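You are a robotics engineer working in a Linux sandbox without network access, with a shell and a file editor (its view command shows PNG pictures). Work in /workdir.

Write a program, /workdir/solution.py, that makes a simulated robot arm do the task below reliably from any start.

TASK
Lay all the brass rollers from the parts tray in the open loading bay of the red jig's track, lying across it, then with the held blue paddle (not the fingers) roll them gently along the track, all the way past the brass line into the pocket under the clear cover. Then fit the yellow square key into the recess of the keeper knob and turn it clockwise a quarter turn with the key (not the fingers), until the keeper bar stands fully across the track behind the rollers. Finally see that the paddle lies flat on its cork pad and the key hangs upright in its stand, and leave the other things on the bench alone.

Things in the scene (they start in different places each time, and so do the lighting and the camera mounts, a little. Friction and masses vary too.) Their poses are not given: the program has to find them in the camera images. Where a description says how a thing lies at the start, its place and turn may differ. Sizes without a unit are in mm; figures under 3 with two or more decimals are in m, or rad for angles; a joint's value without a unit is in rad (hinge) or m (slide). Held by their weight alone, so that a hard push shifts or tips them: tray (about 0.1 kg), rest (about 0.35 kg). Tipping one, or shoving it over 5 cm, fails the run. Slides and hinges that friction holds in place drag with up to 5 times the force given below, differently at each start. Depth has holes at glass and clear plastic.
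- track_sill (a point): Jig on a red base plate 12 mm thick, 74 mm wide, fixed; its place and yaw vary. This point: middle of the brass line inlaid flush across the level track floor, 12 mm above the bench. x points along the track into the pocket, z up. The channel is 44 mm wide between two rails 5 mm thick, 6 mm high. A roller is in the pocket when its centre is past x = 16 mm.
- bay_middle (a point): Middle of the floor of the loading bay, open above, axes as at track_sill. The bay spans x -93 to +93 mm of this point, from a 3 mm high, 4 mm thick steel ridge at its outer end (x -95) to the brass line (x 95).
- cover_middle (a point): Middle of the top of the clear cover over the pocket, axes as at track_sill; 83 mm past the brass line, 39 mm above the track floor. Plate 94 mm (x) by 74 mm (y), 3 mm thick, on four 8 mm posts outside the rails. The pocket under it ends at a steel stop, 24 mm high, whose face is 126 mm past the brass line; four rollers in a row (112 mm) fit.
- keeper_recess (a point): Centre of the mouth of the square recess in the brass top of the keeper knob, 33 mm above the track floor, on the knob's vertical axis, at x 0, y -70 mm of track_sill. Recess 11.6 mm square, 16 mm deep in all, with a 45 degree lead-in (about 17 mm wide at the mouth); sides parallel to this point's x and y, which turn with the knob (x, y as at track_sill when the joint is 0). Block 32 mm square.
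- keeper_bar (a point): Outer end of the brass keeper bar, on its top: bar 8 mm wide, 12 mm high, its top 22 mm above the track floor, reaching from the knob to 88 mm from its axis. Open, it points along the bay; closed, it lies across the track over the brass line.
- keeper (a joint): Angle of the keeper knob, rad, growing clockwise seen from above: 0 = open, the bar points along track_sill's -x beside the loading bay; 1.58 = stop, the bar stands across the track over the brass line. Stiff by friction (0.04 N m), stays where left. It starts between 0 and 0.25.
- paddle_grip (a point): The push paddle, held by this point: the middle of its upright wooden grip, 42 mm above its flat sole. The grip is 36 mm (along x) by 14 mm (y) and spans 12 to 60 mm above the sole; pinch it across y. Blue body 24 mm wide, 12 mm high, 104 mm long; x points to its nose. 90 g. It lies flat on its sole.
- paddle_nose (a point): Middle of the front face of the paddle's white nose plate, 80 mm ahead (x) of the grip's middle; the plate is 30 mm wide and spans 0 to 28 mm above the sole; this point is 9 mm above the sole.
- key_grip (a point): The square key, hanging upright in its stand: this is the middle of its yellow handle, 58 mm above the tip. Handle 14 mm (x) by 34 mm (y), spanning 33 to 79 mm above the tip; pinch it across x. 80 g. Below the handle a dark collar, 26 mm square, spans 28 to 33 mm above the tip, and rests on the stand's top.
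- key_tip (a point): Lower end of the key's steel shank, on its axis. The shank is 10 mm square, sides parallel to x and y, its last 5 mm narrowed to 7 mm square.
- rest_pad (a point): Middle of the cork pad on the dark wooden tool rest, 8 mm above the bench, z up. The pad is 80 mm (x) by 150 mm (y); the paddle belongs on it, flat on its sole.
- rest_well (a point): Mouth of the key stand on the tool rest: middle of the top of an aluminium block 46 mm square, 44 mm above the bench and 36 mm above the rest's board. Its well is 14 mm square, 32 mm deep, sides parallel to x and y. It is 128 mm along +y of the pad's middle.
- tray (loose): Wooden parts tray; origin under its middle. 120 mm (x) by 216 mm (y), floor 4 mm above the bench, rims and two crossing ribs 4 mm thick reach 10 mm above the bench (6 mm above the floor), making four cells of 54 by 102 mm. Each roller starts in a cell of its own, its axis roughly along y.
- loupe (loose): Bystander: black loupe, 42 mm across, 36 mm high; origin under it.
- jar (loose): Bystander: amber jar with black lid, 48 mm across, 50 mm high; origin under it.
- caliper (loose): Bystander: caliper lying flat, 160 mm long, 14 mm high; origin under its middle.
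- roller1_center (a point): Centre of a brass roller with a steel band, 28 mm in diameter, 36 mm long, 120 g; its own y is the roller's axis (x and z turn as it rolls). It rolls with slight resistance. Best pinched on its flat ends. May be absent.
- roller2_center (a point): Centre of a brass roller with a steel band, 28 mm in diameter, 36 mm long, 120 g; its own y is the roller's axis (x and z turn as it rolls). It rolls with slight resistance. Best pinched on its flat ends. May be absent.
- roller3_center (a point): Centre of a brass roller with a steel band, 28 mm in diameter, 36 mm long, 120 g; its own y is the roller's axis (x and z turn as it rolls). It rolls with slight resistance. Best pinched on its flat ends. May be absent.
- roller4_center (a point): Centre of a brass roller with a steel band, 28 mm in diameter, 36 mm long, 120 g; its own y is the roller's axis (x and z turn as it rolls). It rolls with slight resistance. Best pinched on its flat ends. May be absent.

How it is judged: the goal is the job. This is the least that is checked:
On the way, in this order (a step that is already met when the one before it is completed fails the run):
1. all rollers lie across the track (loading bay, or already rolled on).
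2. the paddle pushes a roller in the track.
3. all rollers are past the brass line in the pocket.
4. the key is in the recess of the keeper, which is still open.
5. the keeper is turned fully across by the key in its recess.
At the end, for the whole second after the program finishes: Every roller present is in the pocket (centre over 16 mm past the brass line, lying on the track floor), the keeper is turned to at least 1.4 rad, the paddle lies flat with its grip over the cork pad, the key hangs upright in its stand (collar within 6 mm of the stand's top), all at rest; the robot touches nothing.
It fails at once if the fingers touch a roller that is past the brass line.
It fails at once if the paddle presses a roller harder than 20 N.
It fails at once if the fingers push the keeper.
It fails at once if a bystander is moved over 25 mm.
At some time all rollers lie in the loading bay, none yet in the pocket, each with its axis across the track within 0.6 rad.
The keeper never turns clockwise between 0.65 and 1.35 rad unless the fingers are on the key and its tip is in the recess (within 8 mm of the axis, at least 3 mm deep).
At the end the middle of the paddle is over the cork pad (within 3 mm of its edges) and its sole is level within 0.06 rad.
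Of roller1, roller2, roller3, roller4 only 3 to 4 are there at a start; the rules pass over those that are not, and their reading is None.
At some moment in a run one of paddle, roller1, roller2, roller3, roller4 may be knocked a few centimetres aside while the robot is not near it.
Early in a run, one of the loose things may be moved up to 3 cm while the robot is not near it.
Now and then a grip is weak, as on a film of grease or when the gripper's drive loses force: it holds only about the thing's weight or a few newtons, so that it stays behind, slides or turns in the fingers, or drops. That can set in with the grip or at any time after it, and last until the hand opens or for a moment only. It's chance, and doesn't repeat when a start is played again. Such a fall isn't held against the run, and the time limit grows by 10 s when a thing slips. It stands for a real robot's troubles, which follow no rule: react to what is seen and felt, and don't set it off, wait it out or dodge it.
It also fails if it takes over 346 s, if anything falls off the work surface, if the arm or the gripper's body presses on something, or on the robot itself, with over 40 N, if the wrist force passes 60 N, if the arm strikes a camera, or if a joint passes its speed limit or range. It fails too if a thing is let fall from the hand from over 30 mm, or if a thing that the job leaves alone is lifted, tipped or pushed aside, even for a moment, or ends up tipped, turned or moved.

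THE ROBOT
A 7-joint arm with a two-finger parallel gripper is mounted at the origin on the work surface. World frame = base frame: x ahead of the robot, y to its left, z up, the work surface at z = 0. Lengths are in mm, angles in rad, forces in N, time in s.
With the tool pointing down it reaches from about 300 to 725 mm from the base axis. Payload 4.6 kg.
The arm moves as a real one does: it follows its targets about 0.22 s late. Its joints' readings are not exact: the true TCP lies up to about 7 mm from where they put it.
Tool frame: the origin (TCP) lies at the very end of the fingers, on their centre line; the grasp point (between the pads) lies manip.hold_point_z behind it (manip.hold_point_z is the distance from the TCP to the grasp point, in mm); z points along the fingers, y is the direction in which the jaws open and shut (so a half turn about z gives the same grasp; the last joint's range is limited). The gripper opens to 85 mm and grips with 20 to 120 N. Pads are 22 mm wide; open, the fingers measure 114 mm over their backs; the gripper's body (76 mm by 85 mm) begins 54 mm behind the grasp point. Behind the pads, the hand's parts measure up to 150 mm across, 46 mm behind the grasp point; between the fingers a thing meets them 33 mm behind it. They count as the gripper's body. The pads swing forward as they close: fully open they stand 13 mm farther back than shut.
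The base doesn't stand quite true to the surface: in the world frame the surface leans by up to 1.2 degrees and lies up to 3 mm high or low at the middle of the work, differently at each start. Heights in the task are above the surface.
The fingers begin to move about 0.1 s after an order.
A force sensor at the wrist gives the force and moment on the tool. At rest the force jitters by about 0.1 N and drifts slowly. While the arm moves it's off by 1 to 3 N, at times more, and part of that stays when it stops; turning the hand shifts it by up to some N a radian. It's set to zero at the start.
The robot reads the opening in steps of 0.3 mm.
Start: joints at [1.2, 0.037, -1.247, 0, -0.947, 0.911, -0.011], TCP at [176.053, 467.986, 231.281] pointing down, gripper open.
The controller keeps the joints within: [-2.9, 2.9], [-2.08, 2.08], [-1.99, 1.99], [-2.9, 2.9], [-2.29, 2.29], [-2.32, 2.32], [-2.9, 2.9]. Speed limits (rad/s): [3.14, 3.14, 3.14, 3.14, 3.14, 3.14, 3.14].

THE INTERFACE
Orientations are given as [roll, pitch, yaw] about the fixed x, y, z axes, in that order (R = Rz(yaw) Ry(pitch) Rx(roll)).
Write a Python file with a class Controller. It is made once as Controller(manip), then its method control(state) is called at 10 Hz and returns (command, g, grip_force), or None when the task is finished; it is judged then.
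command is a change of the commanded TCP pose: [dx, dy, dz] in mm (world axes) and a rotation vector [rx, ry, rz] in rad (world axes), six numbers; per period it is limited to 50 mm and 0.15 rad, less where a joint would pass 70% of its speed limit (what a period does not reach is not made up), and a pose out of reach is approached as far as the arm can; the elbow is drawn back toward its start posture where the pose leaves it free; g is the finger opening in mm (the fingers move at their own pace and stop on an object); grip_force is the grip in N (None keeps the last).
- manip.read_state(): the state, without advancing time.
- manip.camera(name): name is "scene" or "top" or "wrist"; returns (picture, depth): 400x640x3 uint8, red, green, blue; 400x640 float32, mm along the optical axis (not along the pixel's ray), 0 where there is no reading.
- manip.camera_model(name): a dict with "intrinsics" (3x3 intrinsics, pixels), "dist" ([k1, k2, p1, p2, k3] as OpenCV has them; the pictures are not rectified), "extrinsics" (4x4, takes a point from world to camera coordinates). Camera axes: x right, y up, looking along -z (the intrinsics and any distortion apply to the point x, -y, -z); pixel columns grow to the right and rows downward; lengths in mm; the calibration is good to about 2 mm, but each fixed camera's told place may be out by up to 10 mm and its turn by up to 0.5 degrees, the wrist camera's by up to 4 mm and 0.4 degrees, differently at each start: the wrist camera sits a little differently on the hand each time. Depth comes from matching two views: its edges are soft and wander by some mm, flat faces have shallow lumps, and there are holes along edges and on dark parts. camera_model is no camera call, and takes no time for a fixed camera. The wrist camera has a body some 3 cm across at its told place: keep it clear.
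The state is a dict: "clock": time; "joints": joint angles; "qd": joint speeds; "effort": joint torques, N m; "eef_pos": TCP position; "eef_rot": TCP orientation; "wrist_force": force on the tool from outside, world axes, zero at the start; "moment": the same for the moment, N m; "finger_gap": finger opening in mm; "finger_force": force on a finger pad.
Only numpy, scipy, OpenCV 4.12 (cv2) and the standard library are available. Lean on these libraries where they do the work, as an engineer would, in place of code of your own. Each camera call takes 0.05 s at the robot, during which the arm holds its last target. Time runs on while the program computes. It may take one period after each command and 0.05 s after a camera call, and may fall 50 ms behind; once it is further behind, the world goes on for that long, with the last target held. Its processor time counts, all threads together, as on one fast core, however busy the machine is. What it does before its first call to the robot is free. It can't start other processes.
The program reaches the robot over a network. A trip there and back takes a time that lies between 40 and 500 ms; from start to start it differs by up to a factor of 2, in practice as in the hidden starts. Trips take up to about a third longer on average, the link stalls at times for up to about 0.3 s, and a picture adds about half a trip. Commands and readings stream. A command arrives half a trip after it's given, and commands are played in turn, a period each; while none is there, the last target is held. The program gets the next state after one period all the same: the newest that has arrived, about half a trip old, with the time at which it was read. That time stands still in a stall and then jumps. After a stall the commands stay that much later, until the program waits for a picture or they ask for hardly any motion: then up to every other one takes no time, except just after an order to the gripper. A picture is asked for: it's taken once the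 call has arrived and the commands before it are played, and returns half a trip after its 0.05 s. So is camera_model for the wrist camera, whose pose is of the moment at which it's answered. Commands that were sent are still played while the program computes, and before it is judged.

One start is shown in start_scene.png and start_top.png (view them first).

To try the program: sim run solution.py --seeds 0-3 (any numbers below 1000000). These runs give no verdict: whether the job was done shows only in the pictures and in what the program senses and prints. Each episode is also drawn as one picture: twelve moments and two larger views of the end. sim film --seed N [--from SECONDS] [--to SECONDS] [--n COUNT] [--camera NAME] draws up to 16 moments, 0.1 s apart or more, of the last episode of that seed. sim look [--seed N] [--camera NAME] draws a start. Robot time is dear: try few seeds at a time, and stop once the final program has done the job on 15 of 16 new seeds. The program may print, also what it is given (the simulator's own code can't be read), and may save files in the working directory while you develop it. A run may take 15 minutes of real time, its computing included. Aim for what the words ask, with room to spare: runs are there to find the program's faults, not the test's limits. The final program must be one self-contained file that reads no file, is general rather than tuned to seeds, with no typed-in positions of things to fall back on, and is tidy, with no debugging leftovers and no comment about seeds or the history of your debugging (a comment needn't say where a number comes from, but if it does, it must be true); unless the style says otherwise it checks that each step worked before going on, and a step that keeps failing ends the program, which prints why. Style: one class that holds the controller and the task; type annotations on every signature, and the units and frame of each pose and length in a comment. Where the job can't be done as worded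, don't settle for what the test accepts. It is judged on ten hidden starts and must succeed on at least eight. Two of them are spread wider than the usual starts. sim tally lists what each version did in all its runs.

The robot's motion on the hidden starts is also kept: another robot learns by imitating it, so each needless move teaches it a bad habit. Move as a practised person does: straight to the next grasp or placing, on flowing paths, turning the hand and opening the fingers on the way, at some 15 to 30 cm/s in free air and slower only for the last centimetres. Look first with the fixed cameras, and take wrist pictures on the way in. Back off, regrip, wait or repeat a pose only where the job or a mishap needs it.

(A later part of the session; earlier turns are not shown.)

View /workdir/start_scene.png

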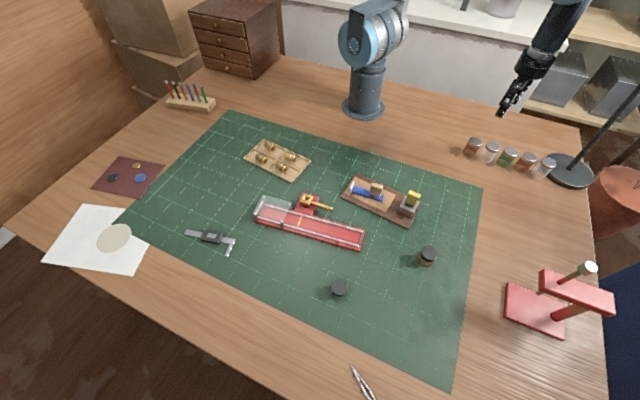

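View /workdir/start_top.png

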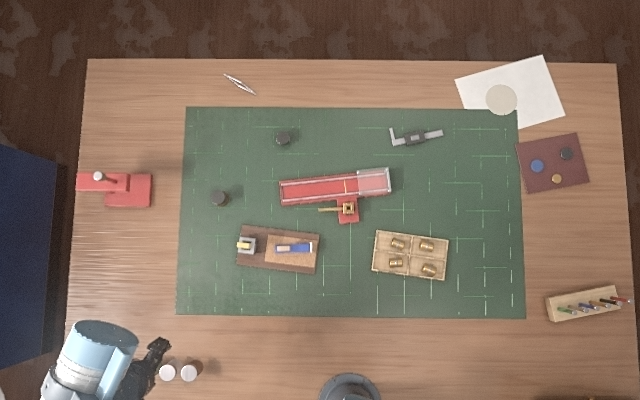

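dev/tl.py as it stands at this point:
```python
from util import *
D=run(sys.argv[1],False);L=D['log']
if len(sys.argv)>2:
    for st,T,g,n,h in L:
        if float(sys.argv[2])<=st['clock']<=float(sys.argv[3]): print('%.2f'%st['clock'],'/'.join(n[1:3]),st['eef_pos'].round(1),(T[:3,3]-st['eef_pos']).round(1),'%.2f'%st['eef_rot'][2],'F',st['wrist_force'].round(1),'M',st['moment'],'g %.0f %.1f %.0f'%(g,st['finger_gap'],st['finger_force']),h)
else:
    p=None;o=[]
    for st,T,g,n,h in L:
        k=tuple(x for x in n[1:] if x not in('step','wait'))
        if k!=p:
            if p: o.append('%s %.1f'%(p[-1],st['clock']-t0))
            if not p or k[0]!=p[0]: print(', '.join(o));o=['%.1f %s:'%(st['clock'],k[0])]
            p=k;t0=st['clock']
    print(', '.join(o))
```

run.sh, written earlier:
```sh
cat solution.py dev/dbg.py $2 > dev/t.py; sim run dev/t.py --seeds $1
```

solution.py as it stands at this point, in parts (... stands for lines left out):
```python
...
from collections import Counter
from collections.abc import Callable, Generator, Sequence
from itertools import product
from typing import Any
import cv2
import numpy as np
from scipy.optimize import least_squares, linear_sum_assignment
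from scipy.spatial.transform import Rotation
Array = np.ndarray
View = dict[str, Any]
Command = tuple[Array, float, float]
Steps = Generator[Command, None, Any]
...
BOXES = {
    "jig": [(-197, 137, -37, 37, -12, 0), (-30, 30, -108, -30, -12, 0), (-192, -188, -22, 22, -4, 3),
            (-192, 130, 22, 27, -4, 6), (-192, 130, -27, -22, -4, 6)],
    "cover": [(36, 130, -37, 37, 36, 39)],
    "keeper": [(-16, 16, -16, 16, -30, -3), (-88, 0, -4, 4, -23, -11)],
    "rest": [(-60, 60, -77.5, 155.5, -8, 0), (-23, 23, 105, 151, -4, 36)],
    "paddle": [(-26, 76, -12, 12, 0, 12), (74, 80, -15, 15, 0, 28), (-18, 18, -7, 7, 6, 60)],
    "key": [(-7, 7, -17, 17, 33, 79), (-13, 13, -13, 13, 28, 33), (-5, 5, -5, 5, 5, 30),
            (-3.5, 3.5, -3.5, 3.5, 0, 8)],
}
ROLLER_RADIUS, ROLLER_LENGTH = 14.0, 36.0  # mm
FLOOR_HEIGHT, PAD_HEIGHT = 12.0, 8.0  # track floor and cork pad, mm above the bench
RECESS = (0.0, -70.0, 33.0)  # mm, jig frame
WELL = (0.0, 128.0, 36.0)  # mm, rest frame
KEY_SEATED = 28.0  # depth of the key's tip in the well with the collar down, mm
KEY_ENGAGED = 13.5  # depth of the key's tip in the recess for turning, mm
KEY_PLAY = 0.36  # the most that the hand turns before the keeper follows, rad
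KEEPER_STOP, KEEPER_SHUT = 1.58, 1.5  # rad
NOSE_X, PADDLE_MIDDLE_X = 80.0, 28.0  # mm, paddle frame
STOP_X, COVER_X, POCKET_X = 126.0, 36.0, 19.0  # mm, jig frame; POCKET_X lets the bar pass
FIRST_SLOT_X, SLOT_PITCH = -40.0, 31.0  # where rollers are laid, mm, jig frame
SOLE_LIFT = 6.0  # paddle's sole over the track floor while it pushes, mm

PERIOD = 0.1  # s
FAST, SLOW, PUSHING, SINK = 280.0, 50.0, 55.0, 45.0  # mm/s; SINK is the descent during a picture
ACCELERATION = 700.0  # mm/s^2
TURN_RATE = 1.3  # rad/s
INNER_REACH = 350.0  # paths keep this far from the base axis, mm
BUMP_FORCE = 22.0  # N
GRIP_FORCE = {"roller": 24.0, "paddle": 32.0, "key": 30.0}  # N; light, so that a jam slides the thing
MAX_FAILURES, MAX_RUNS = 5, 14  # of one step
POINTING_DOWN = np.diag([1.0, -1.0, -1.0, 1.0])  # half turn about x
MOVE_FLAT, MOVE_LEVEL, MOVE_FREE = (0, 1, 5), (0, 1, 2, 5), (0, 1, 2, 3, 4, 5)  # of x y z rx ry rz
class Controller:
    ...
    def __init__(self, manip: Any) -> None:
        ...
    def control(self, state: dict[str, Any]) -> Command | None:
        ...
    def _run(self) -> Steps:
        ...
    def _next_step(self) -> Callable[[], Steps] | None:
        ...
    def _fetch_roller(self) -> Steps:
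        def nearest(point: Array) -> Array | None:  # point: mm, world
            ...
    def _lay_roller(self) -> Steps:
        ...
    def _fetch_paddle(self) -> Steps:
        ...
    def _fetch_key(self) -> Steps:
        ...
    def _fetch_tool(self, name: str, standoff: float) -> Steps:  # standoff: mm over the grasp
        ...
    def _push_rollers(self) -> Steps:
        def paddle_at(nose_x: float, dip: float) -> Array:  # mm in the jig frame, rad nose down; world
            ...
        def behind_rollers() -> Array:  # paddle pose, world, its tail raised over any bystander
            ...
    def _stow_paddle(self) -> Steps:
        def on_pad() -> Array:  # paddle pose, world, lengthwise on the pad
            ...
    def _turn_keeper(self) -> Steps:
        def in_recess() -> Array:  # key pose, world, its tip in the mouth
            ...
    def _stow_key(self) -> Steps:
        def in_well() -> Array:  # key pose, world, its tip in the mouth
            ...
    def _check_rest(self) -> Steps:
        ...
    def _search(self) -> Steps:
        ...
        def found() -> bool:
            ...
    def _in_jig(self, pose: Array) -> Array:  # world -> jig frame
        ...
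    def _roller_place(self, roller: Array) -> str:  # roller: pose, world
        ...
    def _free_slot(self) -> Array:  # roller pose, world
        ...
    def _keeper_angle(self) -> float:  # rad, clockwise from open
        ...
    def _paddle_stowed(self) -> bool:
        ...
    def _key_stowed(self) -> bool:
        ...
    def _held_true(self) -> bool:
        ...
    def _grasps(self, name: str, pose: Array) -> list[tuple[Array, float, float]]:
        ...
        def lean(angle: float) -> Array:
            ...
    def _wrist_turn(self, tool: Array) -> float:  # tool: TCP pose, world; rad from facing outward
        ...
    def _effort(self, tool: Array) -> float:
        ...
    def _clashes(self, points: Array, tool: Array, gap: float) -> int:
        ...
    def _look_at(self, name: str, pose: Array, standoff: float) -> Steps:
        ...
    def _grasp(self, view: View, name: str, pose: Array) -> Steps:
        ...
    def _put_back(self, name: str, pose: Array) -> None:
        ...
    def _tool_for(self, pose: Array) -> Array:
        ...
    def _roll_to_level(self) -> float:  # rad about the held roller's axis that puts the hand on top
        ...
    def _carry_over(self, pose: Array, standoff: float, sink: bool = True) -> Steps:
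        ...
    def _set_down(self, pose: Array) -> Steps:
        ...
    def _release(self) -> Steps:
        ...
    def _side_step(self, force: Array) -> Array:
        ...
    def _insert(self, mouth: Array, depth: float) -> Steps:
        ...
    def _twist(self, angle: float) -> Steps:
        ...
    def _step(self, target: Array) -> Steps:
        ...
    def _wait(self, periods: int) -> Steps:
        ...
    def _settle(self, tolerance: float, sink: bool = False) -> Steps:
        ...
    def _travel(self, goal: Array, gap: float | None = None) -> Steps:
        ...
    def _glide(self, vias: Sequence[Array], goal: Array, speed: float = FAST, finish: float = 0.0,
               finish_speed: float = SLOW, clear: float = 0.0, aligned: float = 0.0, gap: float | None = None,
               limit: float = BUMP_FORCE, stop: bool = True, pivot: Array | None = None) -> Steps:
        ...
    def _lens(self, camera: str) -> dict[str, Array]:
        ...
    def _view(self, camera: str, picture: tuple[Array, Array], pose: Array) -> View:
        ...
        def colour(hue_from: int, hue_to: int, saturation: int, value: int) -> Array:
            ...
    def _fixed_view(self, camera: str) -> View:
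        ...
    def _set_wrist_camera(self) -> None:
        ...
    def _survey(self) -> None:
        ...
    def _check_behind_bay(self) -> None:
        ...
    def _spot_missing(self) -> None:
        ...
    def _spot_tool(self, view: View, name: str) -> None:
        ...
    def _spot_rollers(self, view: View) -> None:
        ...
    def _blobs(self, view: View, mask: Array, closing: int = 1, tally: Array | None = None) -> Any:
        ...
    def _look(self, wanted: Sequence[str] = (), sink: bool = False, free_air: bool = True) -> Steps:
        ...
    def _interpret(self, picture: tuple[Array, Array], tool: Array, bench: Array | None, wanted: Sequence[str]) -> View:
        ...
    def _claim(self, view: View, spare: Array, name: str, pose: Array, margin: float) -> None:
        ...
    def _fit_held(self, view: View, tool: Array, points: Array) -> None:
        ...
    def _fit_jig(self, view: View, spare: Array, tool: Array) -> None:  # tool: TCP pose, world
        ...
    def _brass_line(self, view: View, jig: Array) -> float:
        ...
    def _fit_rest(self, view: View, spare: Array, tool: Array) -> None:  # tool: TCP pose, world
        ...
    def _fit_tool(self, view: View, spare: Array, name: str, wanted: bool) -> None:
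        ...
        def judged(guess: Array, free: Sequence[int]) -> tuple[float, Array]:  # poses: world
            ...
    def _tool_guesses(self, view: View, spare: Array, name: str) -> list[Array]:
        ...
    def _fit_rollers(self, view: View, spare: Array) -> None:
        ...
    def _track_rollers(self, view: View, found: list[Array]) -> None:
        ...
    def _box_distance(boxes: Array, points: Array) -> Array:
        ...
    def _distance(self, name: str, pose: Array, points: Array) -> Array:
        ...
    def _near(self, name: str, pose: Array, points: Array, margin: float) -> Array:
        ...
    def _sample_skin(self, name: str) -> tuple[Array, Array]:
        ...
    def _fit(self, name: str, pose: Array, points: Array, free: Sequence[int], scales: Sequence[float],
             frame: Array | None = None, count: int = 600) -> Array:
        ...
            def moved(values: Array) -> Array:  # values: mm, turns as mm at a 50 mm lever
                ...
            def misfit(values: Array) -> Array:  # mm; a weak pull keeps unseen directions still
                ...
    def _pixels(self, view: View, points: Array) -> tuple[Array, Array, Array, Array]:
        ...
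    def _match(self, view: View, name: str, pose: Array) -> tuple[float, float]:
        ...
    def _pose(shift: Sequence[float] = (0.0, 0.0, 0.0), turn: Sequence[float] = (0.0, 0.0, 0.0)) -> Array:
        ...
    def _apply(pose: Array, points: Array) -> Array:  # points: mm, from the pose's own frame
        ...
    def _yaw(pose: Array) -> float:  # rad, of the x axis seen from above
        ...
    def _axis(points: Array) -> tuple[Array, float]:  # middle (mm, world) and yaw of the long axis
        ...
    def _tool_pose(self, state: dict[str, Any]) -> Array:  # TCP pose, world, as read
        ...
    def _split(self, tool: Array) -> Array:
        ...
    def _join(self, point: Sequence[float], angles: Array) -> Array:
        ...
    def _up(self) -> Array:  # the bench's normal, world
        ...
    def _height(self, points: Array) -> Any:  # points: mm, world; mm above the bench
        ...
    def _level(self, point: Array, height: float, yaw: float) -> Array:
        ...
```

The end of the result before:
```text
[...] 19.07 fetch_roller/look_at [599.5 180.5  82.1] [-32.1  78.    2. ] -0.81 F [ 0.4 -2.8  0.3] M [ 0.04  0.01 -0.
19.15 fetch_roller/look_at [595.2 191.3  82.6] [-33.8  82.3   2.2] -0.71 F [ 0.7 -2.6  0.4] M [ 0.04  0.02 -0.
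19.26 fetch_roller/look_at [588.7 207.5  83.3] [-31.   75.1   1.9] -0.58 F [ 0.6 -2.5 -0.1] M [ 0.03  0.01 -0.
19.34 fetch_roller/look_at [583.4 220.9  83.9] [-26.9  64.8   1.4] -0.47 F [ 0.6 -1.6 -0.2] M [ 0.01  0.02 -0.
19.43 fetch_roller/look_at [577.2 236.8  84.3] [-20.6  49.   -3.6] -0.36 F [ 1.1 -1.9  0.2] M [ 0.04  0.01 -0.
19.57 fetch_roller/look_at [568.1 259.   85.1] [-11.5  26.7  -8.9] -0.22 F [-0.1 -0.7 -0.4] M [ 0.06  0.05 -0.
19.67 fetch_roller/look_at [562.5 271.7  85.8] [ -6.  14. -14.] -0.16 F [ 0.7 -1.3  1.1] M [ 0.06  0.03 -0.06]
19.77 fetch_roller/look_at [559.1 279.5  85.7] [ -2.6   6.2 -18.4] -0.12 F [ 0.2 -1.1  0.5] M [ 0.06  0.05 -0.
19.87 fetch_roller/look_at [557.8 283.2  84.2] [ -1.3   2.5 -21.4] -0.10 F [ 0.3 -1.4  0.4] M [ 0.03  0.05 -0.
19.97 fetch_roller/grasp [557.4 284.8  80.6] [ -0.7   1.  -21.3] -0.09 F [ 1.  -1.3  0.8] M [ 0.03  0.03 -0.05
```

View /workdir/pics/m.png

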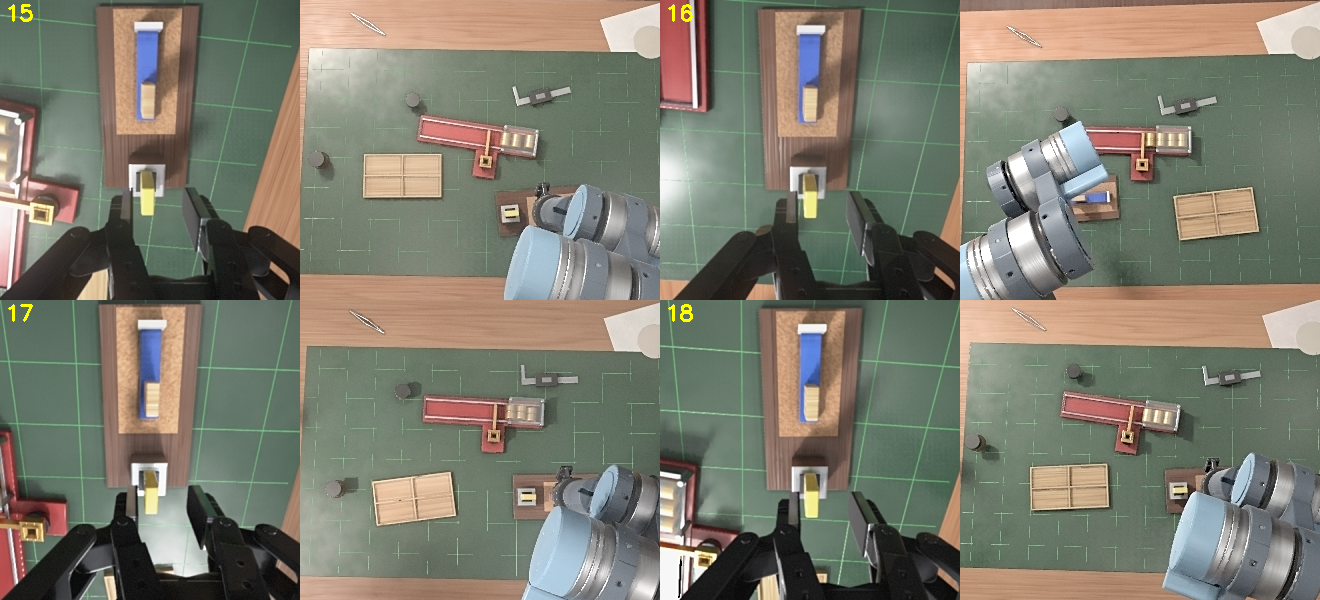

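```bash
cd /workdir; sed -i 's/^TURN_RATE = 1.3 /TURN_RATE = 1.45 /' solution.py; cat > dev/inj.py <<'E'

_Dbg=Controller
class Controller(_Dbg):
    def __init__(s,m):
        super().__init__(m); s.plan=eval(open('/workdir/dev/plan.txt').read()); s.cnt=0; s.cur=None; s.opening=0; s.seen={}
    def control(s,st):
        r=super().control(st)
        if r is None: return r
        n=s.last[1] if s.last else None
        if n!=s.cur: s.cur=n; s.cnt=0; s.seen[n]=s.seen.get(n,0)+1
        s.cnt+=1
        if (n,s.seen[n],s.cnt) in s.plan: s.opening=3; print('INJECT',n,round(st['clock'],1),st['eef_pos'].round())
        if s.opening: s.opening-=1; return r[0],s.held_width+5,r[2]
        return r
E
echo "[('lay_roller',1,9),('lay_roller',3,15),('push_rollers',1,10),('turn_keeper',1,9)]" > dev/plan.txt; sh run.sh 19-20 dev/inj.py
```

```text
seed 19: stopped at 41.45 s: the force at the wrist passed 60 N (41.45 s, 0.47 s of it while the program computed)
  peaks (forces smoothed over 0.04 s; joint_speed as a share of its limit): {'wrist_N': 67.1, 'joint_speed': 0.61}
  printed:
    log 5614
    INJECT lay_roller 6.4 [460. 302.  49.]
    7.2 s, lay roller: the roller slipped out of the fingers
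    INJECT lay_roller 20.3 [579. 156.  85.]
    21.4 s, lay roller: the roller slipped out of the fingers
    22.3 s, fetch roller: the roller is not where it was
    INJECT push_rollers 36.6 [ 440. -131.   96.]
    37.4 s, push rollers: the paddle slipped out of the fingers
seed 20: stopped at 42.67 s: the force at the wrist passed 60 N (42.67 s, 0.42 s of it while the program computed)
  peaks (forces smoothed over 0.04 s; joint_speed as a share of its limit): {'wrist_N': 64.93, 'joint_speed': 0.59}
  printed:
    log 3861
    INJECT lay_roller 5.7 [434. 258.  60.]
    6.6 s, lay roller: the roller slipped out of the fingers
    INJECT lay_roller 20.9 [599.  92.  87.]
    22.0 s, lay roller: the roller slipped out of the fingers
    24.4 s, fetch roller: the roller is not where it was
    INJECT push_rollers 38.4 [ 484. -233.  120.]
    39.1 s, push rollers: the paddle slipped out of the fingers
seed 19 drawn, picture: /workdir/pics/film_35_19.png
seed 20 drawn, picture: /workdir/pics/film_35_20.png
2 run
```

```bash
cd /workdir; python3 dev/rep.py 5614:1,5,6,7,8,-1 3861:6,7,-1 -o; python3 dev/tl.py 5614 37 42 | cut -c1-150;python3 dev/tl.py 3861 41 43 | cut -c1-150
```

View /workdir/pics/m.png

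View /workdir/pics/film_35_19.png

```text
5614 1 9.1 fetch_roller cpu 0.09 knob [534.99  52.8   47.85] [  0. -70.] 0.052 lll {}   
5614 5 22.3 fetch_roller cpu 0.04 knob [534.54  50.9   48.37] [  0. -70.] 0.058 bbll {}   
5614 6 24.9 fetch_roller cpu 0.02 knob [534.79  50.73  49.69] [ -0. -70.] 0.058 lbb {}   
5614 7 29.6 lay_roller cpu 0.05 knob [534.45  52.52  48.32] [ -0. -70.] 0.057 bb {} held [-0.5 -0.  -0.5] 
5614 8 33.8 fetch_paddle cpu 0.03 knob [534.46  52.74  47.24] [ -0. -70.] 0.057 bbb {'paddle_score': 0.74}   
5614 -1 39.3 fetch_paddle cpu 0.1 knob [535.5   52.08  47.62] [  0. -70.] 0.036 bbb {'paddle_score': 0.9}   
3861 6 27.1 fetch_roller cpu 0.02 knob [601.7  -29.42  52.48] [  0. -70.] 0.094 lbb {}   
3861 7 31.6 lay_roller cpu 0.05 knob [601.18 -28.86  51.36] [ -0. -70.] 0.093 bb {} held [0.14 0.   5.36] 
3861 -1 40.7 fetch_paddle cpu 0.12 knob [600.31 -30.09  51.43] [ -0. -70.] 0.093 bbb {'paddle_score': 0.92}   
37.08 push_rollers/carry_over [493.7 -24.  134.7] [ 68.8 137.4   0.7] -1.55 F [-2.1 -0.8  0.4] M [ 0.01  0.01 -0.  ] g 2 19.0 0 paddle
37.17 push_rollers/carry_over [504.3  -2.8 135.2] [ 70.8 141.    0.4] -1.56 F [ 0.2 -1.   0. ] M [0.   0.01 0.01] g 2 19.0 0 paddle
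37.27 push_rollers/carry_over [513.6  15.9 135.6] [ 74.2 147.1   0.3] -1.58 F [-1.1 -1.7  0.6] M [-0.01  0.01 -0.01] g 2 18.4 0 paddle
37.38 fetch_paddle/fetch_tool [526.3  40.2 136.1] [ 60.2 120.3  -1. ] -1.59 F [-0.3 -1.  -0.2] M [-0.03  0.03  0.  ] g 40 3.5 0 None
37.48 fetch_paddle/fetch_tool [539.7  66.  136.5] [43.1 87.  -3.9] -1.61 F [ 0.3 -1.9 -0.2] M [-0.    0.01 -0.01] g 40 1.9 0 None
37.58 fetch_paddle/fetch_tool [551.2  88.4 136.9] [25.4 52.2 -8.4] -1.62 F [ 0.1 -0.9 -1. ] M [-0.01  0.02 -0.  ] g 40 1.9 0 None
37.67 fetch_paddle/fetch_tool [562.8 110.9 137.2] [  5.1  12.2 -14.5] -1.64 F [-0.4 -1.6 -0.3] M [-0.    0.   -0.01] g 40 1.9 0 None
37.76 fetch_paddle/fetch_tool [574.1 133.1 137.5] [-17.  -31.5 -21.9] -1.65 F [-0.5 -0.2 -0.4] M [ 0.07 -0.02  0.01] g 40 1.9 0 None
37.87 fetch_paddle/fetch_tool [581.8 149.7 136.9] [-35.5 -69.6 -28.3] -1.66 F [ 0.2 -0.5  0.1] M [ 0.08 -0.02 -0.01] g 40 16.6 0 None
37.97 fetch_paddle/fetch_tool [582.7 152.8 135.3] [-45.1 -90.2 -32.6] -1.66 F [-0.5 -1.4  0.8] M [-0.01  0.01 -0.01] g 40 31.5 0 None
38.05 fetch_paddle/fetch_tool [581.5 149.6 133.3] [-50.2 -99.5 -34.6] -1.66 F [-0.2  0.3  0.3] M [ 0.06 -0.03 -0.  ] g 40 39.8 0 None
38.13 fetch_paddle/fetch_tool [577.3 141.1 129.9] [-49.7 -98.5 -33.7] -1.65 F [ 0.  -0.5 -0. ] M [0.04 0.01 0.  ] g 40 40.0 0 None
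38.27 fetch_paddle/fetch_tool [567.2 119.8 122.9] [-40.9 -79.7 -27.6] -1.64 F [-0.8 -1.  -0.1] M [ 0.03  0.01 -0.  ] g 40 40.0 0 None
38.38 fetch_paddle/fetch_tool [557.   98.5 116.1] [-30.7 -58.4 -20.7] -1.63 F [-0.1 -0.9 -0.1] M [-0.    0.01 -0.  ] g 40 40.0 0 None
38.48 fetch_paddle/fetch_tool [547.5  79.7 109.9] [-21.2 -39.6 -14.5] -1.62 F [-0.7 -1.6  0.2] M [-0.03  0.02 -0.  ] g 40 40.0 0 None
38.57 fetch_paddle/fetch_tool [540.   65.1 105. ] [-13.7 -24.9  -9.6] -1.61 F [-0.4 -2.   0.2] M [-0.02  0.02 -0.01] g 40 40.0 0 None
38.64 fetch_paddle/fetch_tool [535.1  55.7 101.8] [ -8.8 -15.5  -6.4] -1.60 F [-1.1 -1.9 -0.4] M [-0.04  0.02  0.  ] g 40 40.0 0 None
38.71 fetch_paddle/fetch_tool [531.9  49.6  99.6] [-5.6 -9.5 -4.3] -1.60 F [-0.7 -1.6 -0.5] M [-0.03  0.03  0.  ] g 40 40.0 0 None
38.88 fetch_paddle/fetch_tool [527.8  42.6  96.7] [ 0.9 -4.  -2.7] -1.59 F [-0.7 -1.4 -0.3] M [-0.01  0.02 -0.  ] g 44 40.0 0 None
39.51 fetch_paddle/fetch_tool [526.4  40.4  95.6] [ 7.  -4.8 -4.4] -1.59 F [-0.2 -1.3  0.2] M [ 0.    0.01 -0.  ] g 44 40.0 0 None
39.64 fetch_paddle/fetch_tool [526.4  40.3  95.6] [10.8 -7.2 -6.6] -1.59 F [-0.5 -1.4  0.2] M [-0.    0.   -0.01] g 44 40.0 0 None
39.74 fetch_paddle/fetch_tool [526.4  40.3  95.6] [14.  -9.4 -8.7] -1.59 F [-0.6 -1.1  0.2] M [-0.    0.01 -0.01] g 44 40.0 0 None
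39.84 fetch_paddle/fetch_tool [526.5  40.3  95.3] [ 16.7 -11.4 -10.3] -1.59 F [-0.2 -1.2  0.3] M [-0.    0.01  0.  ] g 44 43.3 0 None
39.93 fetch_paddle/fetch_tool [526.9  40.1  94.6] [ 19.1 -13.  -11.4] -1.61 F [-0.6 -1.  -0. ] M [0.01 0.04 0.  ] g 44 44.1 0 None
40.04 fetch_paddle/fetch_tool [530.4  38.   93.1] [ 18.1 -12.7 -11.8] -1.67 F [-0.7 -0.5 -0.3] M [ 0.01 -0.01 -0.  ] g 44 44.1 0 None
40.14 fetch_paddle/fetch_tool [534.   35.1  91.1] [ 17.  -11.7 -11.6] -1.74 F [-0.3 -1.6  0.4] M [ 0.01 -0.04 -0.01] g 44 44.1 0 None
40.24 fetch_paddle/fetch_tool [537.5  32.8  89. ] [ 15.8 -11.1 -11.5] -1.81 F [-0.5 -1.5  0.1] M [ 0.03 -0.08  0.01] g 44 44.1 0 None
40.33 fetch_paddle/fetch_tool [540.5  30.8  87.2] [ 15.3 -11.  -11.7] -1.88 F [-1.3 -2.   0.3] M [ 0.02 -0.11 -0.01] g 44 44.1 0 None
40.42 fetch_paddle/fetch_tool [543.   29.1  85.6] [ 15.1 -11.3 -12.3] -1.95 F [-1.  -0.5  0.3] M [ 0.02 -0.15 -0.01] g 44 44.1 0 None
40.52 fetch_paddle/fetch_tool [546.1  26.9  83.5] [ 14.5 -11.3 -12.7] -2.03 F [-0.9 -0.8  0.8] M [ 0.04 -0.19 -0.01] g 44 44.1 0 None
40.63 fetch_paddle/fetch_tool [548.9  24.9  81.4] [ 14.1 -11.7 -13.5] -2.11 F [-1.7 -1.1 -0.1] M [ 0.04 -0.23 -0.01] g 44 44.1 0 None
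40.73 fetch_paddle/fetch_tool [551.3  23.2  79.7] [ 14.2 -12.7 -15.4] -2.18 F [-0.7 -0.6 -0. ] M [ 0.05 -0.25 -0.01] g 44 44.1 0 None
40.84 fetch_paddle/fetch_tool [554.1  21.3  77.7] [ 13.6 -14.3 -18.7] -2.26 F [-0.9 -0.5 -0.1] M [ 0.06 -0.28 -0.  ] g 44 44.1 0 None
40.92 fetch_paddle/fetch_tool [556.   19.8  76.2] [ 10.4 -17.7 -26.9] -2.31 F [-0.  -0.3  0.1] M [ 0.07 -0.31 -0.02] g 44 44.1 0 None
41.04 fetch_paddle/fetch_tool [559.5  17.3  73.5] [ -2.3 -17.7 -34.6] -2.41 F [-0.8 -0.7  0.5] M [ 0.06 -0.35 -0.02] g 44 44.1 0 None
41.14 fetch_paddle/fetch_tool [562.6  15.1  71. ] [-11.  -16.8 -38.1] -2.49 F [-0.9 -0.3  0.3] M [ 0.08 -0.38 -0.01] g 44 44.1 0 None
41.24 fetch_paddle/fetch_tool [565.9  13.   67.9] [-17.6 -15.4 -38.5] -2.57 F [-1.1 -0.8 -0.1] M [ 0.08 -0.42 -0.01] g 44 44.1 0 None
41.02 fetch_paddle/fetch_tool [556.8 -66.3  79.6] [16.3 -2.2 -3.8] -1.51 F [ 2.8 -5.9  0.1] M [-0.07 -0.01  0.11] g 44 40.0 0 None
41.12 fetch_paddle/fetch_tool [557.1 -66.2  78.8] [21.3 -3.1 -4.2] -1.52 F [ 2.4 -6.3  0.3] M [-0.07  0.    0.11] g 44 43.3 0 None
41.23 fetch_paddle/fetch_tool [558.4 -66.   78.3] [24.7 -3.9 -4.8] -1.53 F [ 2.4 -6.1  0.1] M [-0.07  0.01  0.1 ] g 44 44.1 0 None
41.29 fetch_paddle/fetch_tool [560.8 -66.4  78. ] [26.8 -4.2 -5.5] -1.55 F [ 1.7 -6.7 -0.1] M [-0.06 -0.01  0.1 ] g 44 44.1 0 None
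41.41 fetch_paddle/fetch_tool [566.7 -67.8  76.9] [25.1 -3.5 -5.5] -1.60 F [ 2.7 -5.9 -0.3] M [-0.04 -0.06  0.11] g 44 44.1 0 None
41.53 fetch_paddle/fetch_tool [573.6 -69.1  75.4] [22.4 -2.9 -5.1] -1.67 F [ 2.1 -5.4  0.1] M [-0.   -0.09  0.11] g 44 44.1 0 None
41.63 fetch_paddle/fetch_tool [578.8 -69.9  74.3] [21.4 -2.8 -5. ] -1.73 F [ 2.2 -5.6  0.1] M [ 0.04 -0.12  0.11] g 44 44.1 0 None
41.69 fetch_paddle/fetch_tool [581.7 -70.4  73.6] [22.7 -3.2 -5.6] -1.77 F [ 2.5 -5.7 -0. ] M [ 0.05 -0.13  0.11] g 44 44.1 0 None
41.83 fetch_paddle/fetch_tool [588.4 -71.5  72.1] [20.3 -3.  -5.4] -1.86 F [ 1.6 -6.4  0.6] M [ 0.08 -0.17  0.1 ] g 44 44.1 0 None
41.92 fetch_paddle/fetch_tool [592.4 -72.2  71.1] [20.8 -3.4 -6. ] -1.91 F [ 2.4 -5.8  0.5] M [ 0.12 -0.2   0.09] g 44 44.1 0 None
42.03 fetch_paddle/fetch_tool [596.8 -72.8  70. ] [21.3 -4.  -6.8] -1.97 F [ 1.7 -6.   0.7] M [ 0.14 -0.2   0.1 ] g 44 44.1 0 None
42.13 fetch_paddle/fetch_tool [601.2 -73.7  69. ] [22.4 -4.9 -8.3] -2.03 F [ 2.  -6.1  0.8] M [ 0.17 -0.24  0.1 ] g 44 44.1 0 None
42.23 fetch_paddle/fetch_tool [605.5 -74.6  68. ] [ 24.5  -6.9 -11.4] -2.09 F [ 1.6 -5.6  0.7] M [ 0.18 -0.26  0.09] g 44 44.1 0 None
42.23 fetch_paddle/fetch_tool [605.5 -74.6  68. ] [ 28.2 -13.8 -20.6] -2.09 F [ 1.6 -5.6  0.7] M [ 0.18 -0.26  0.09] g 44 44.1 0 None
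42.42 fetch_paddle/fetch_tool [616.4 -77.2  65.5] [  9.8 -18.4 -27.4] -2.23 F [ 2.7 -5.2  1.8] M [ 0.24 -0.33  0.1 ] g 44 44.1 0 None
42.53 fetch_paddle/fetch_tool [619.  -78.7  62.6] [  2.9 -20.7 -29.5] -2.31 F [ 2.5 -4.6  1.4] M [ 0.27 -0.36  0.09] g 44 44.1 0 None
```

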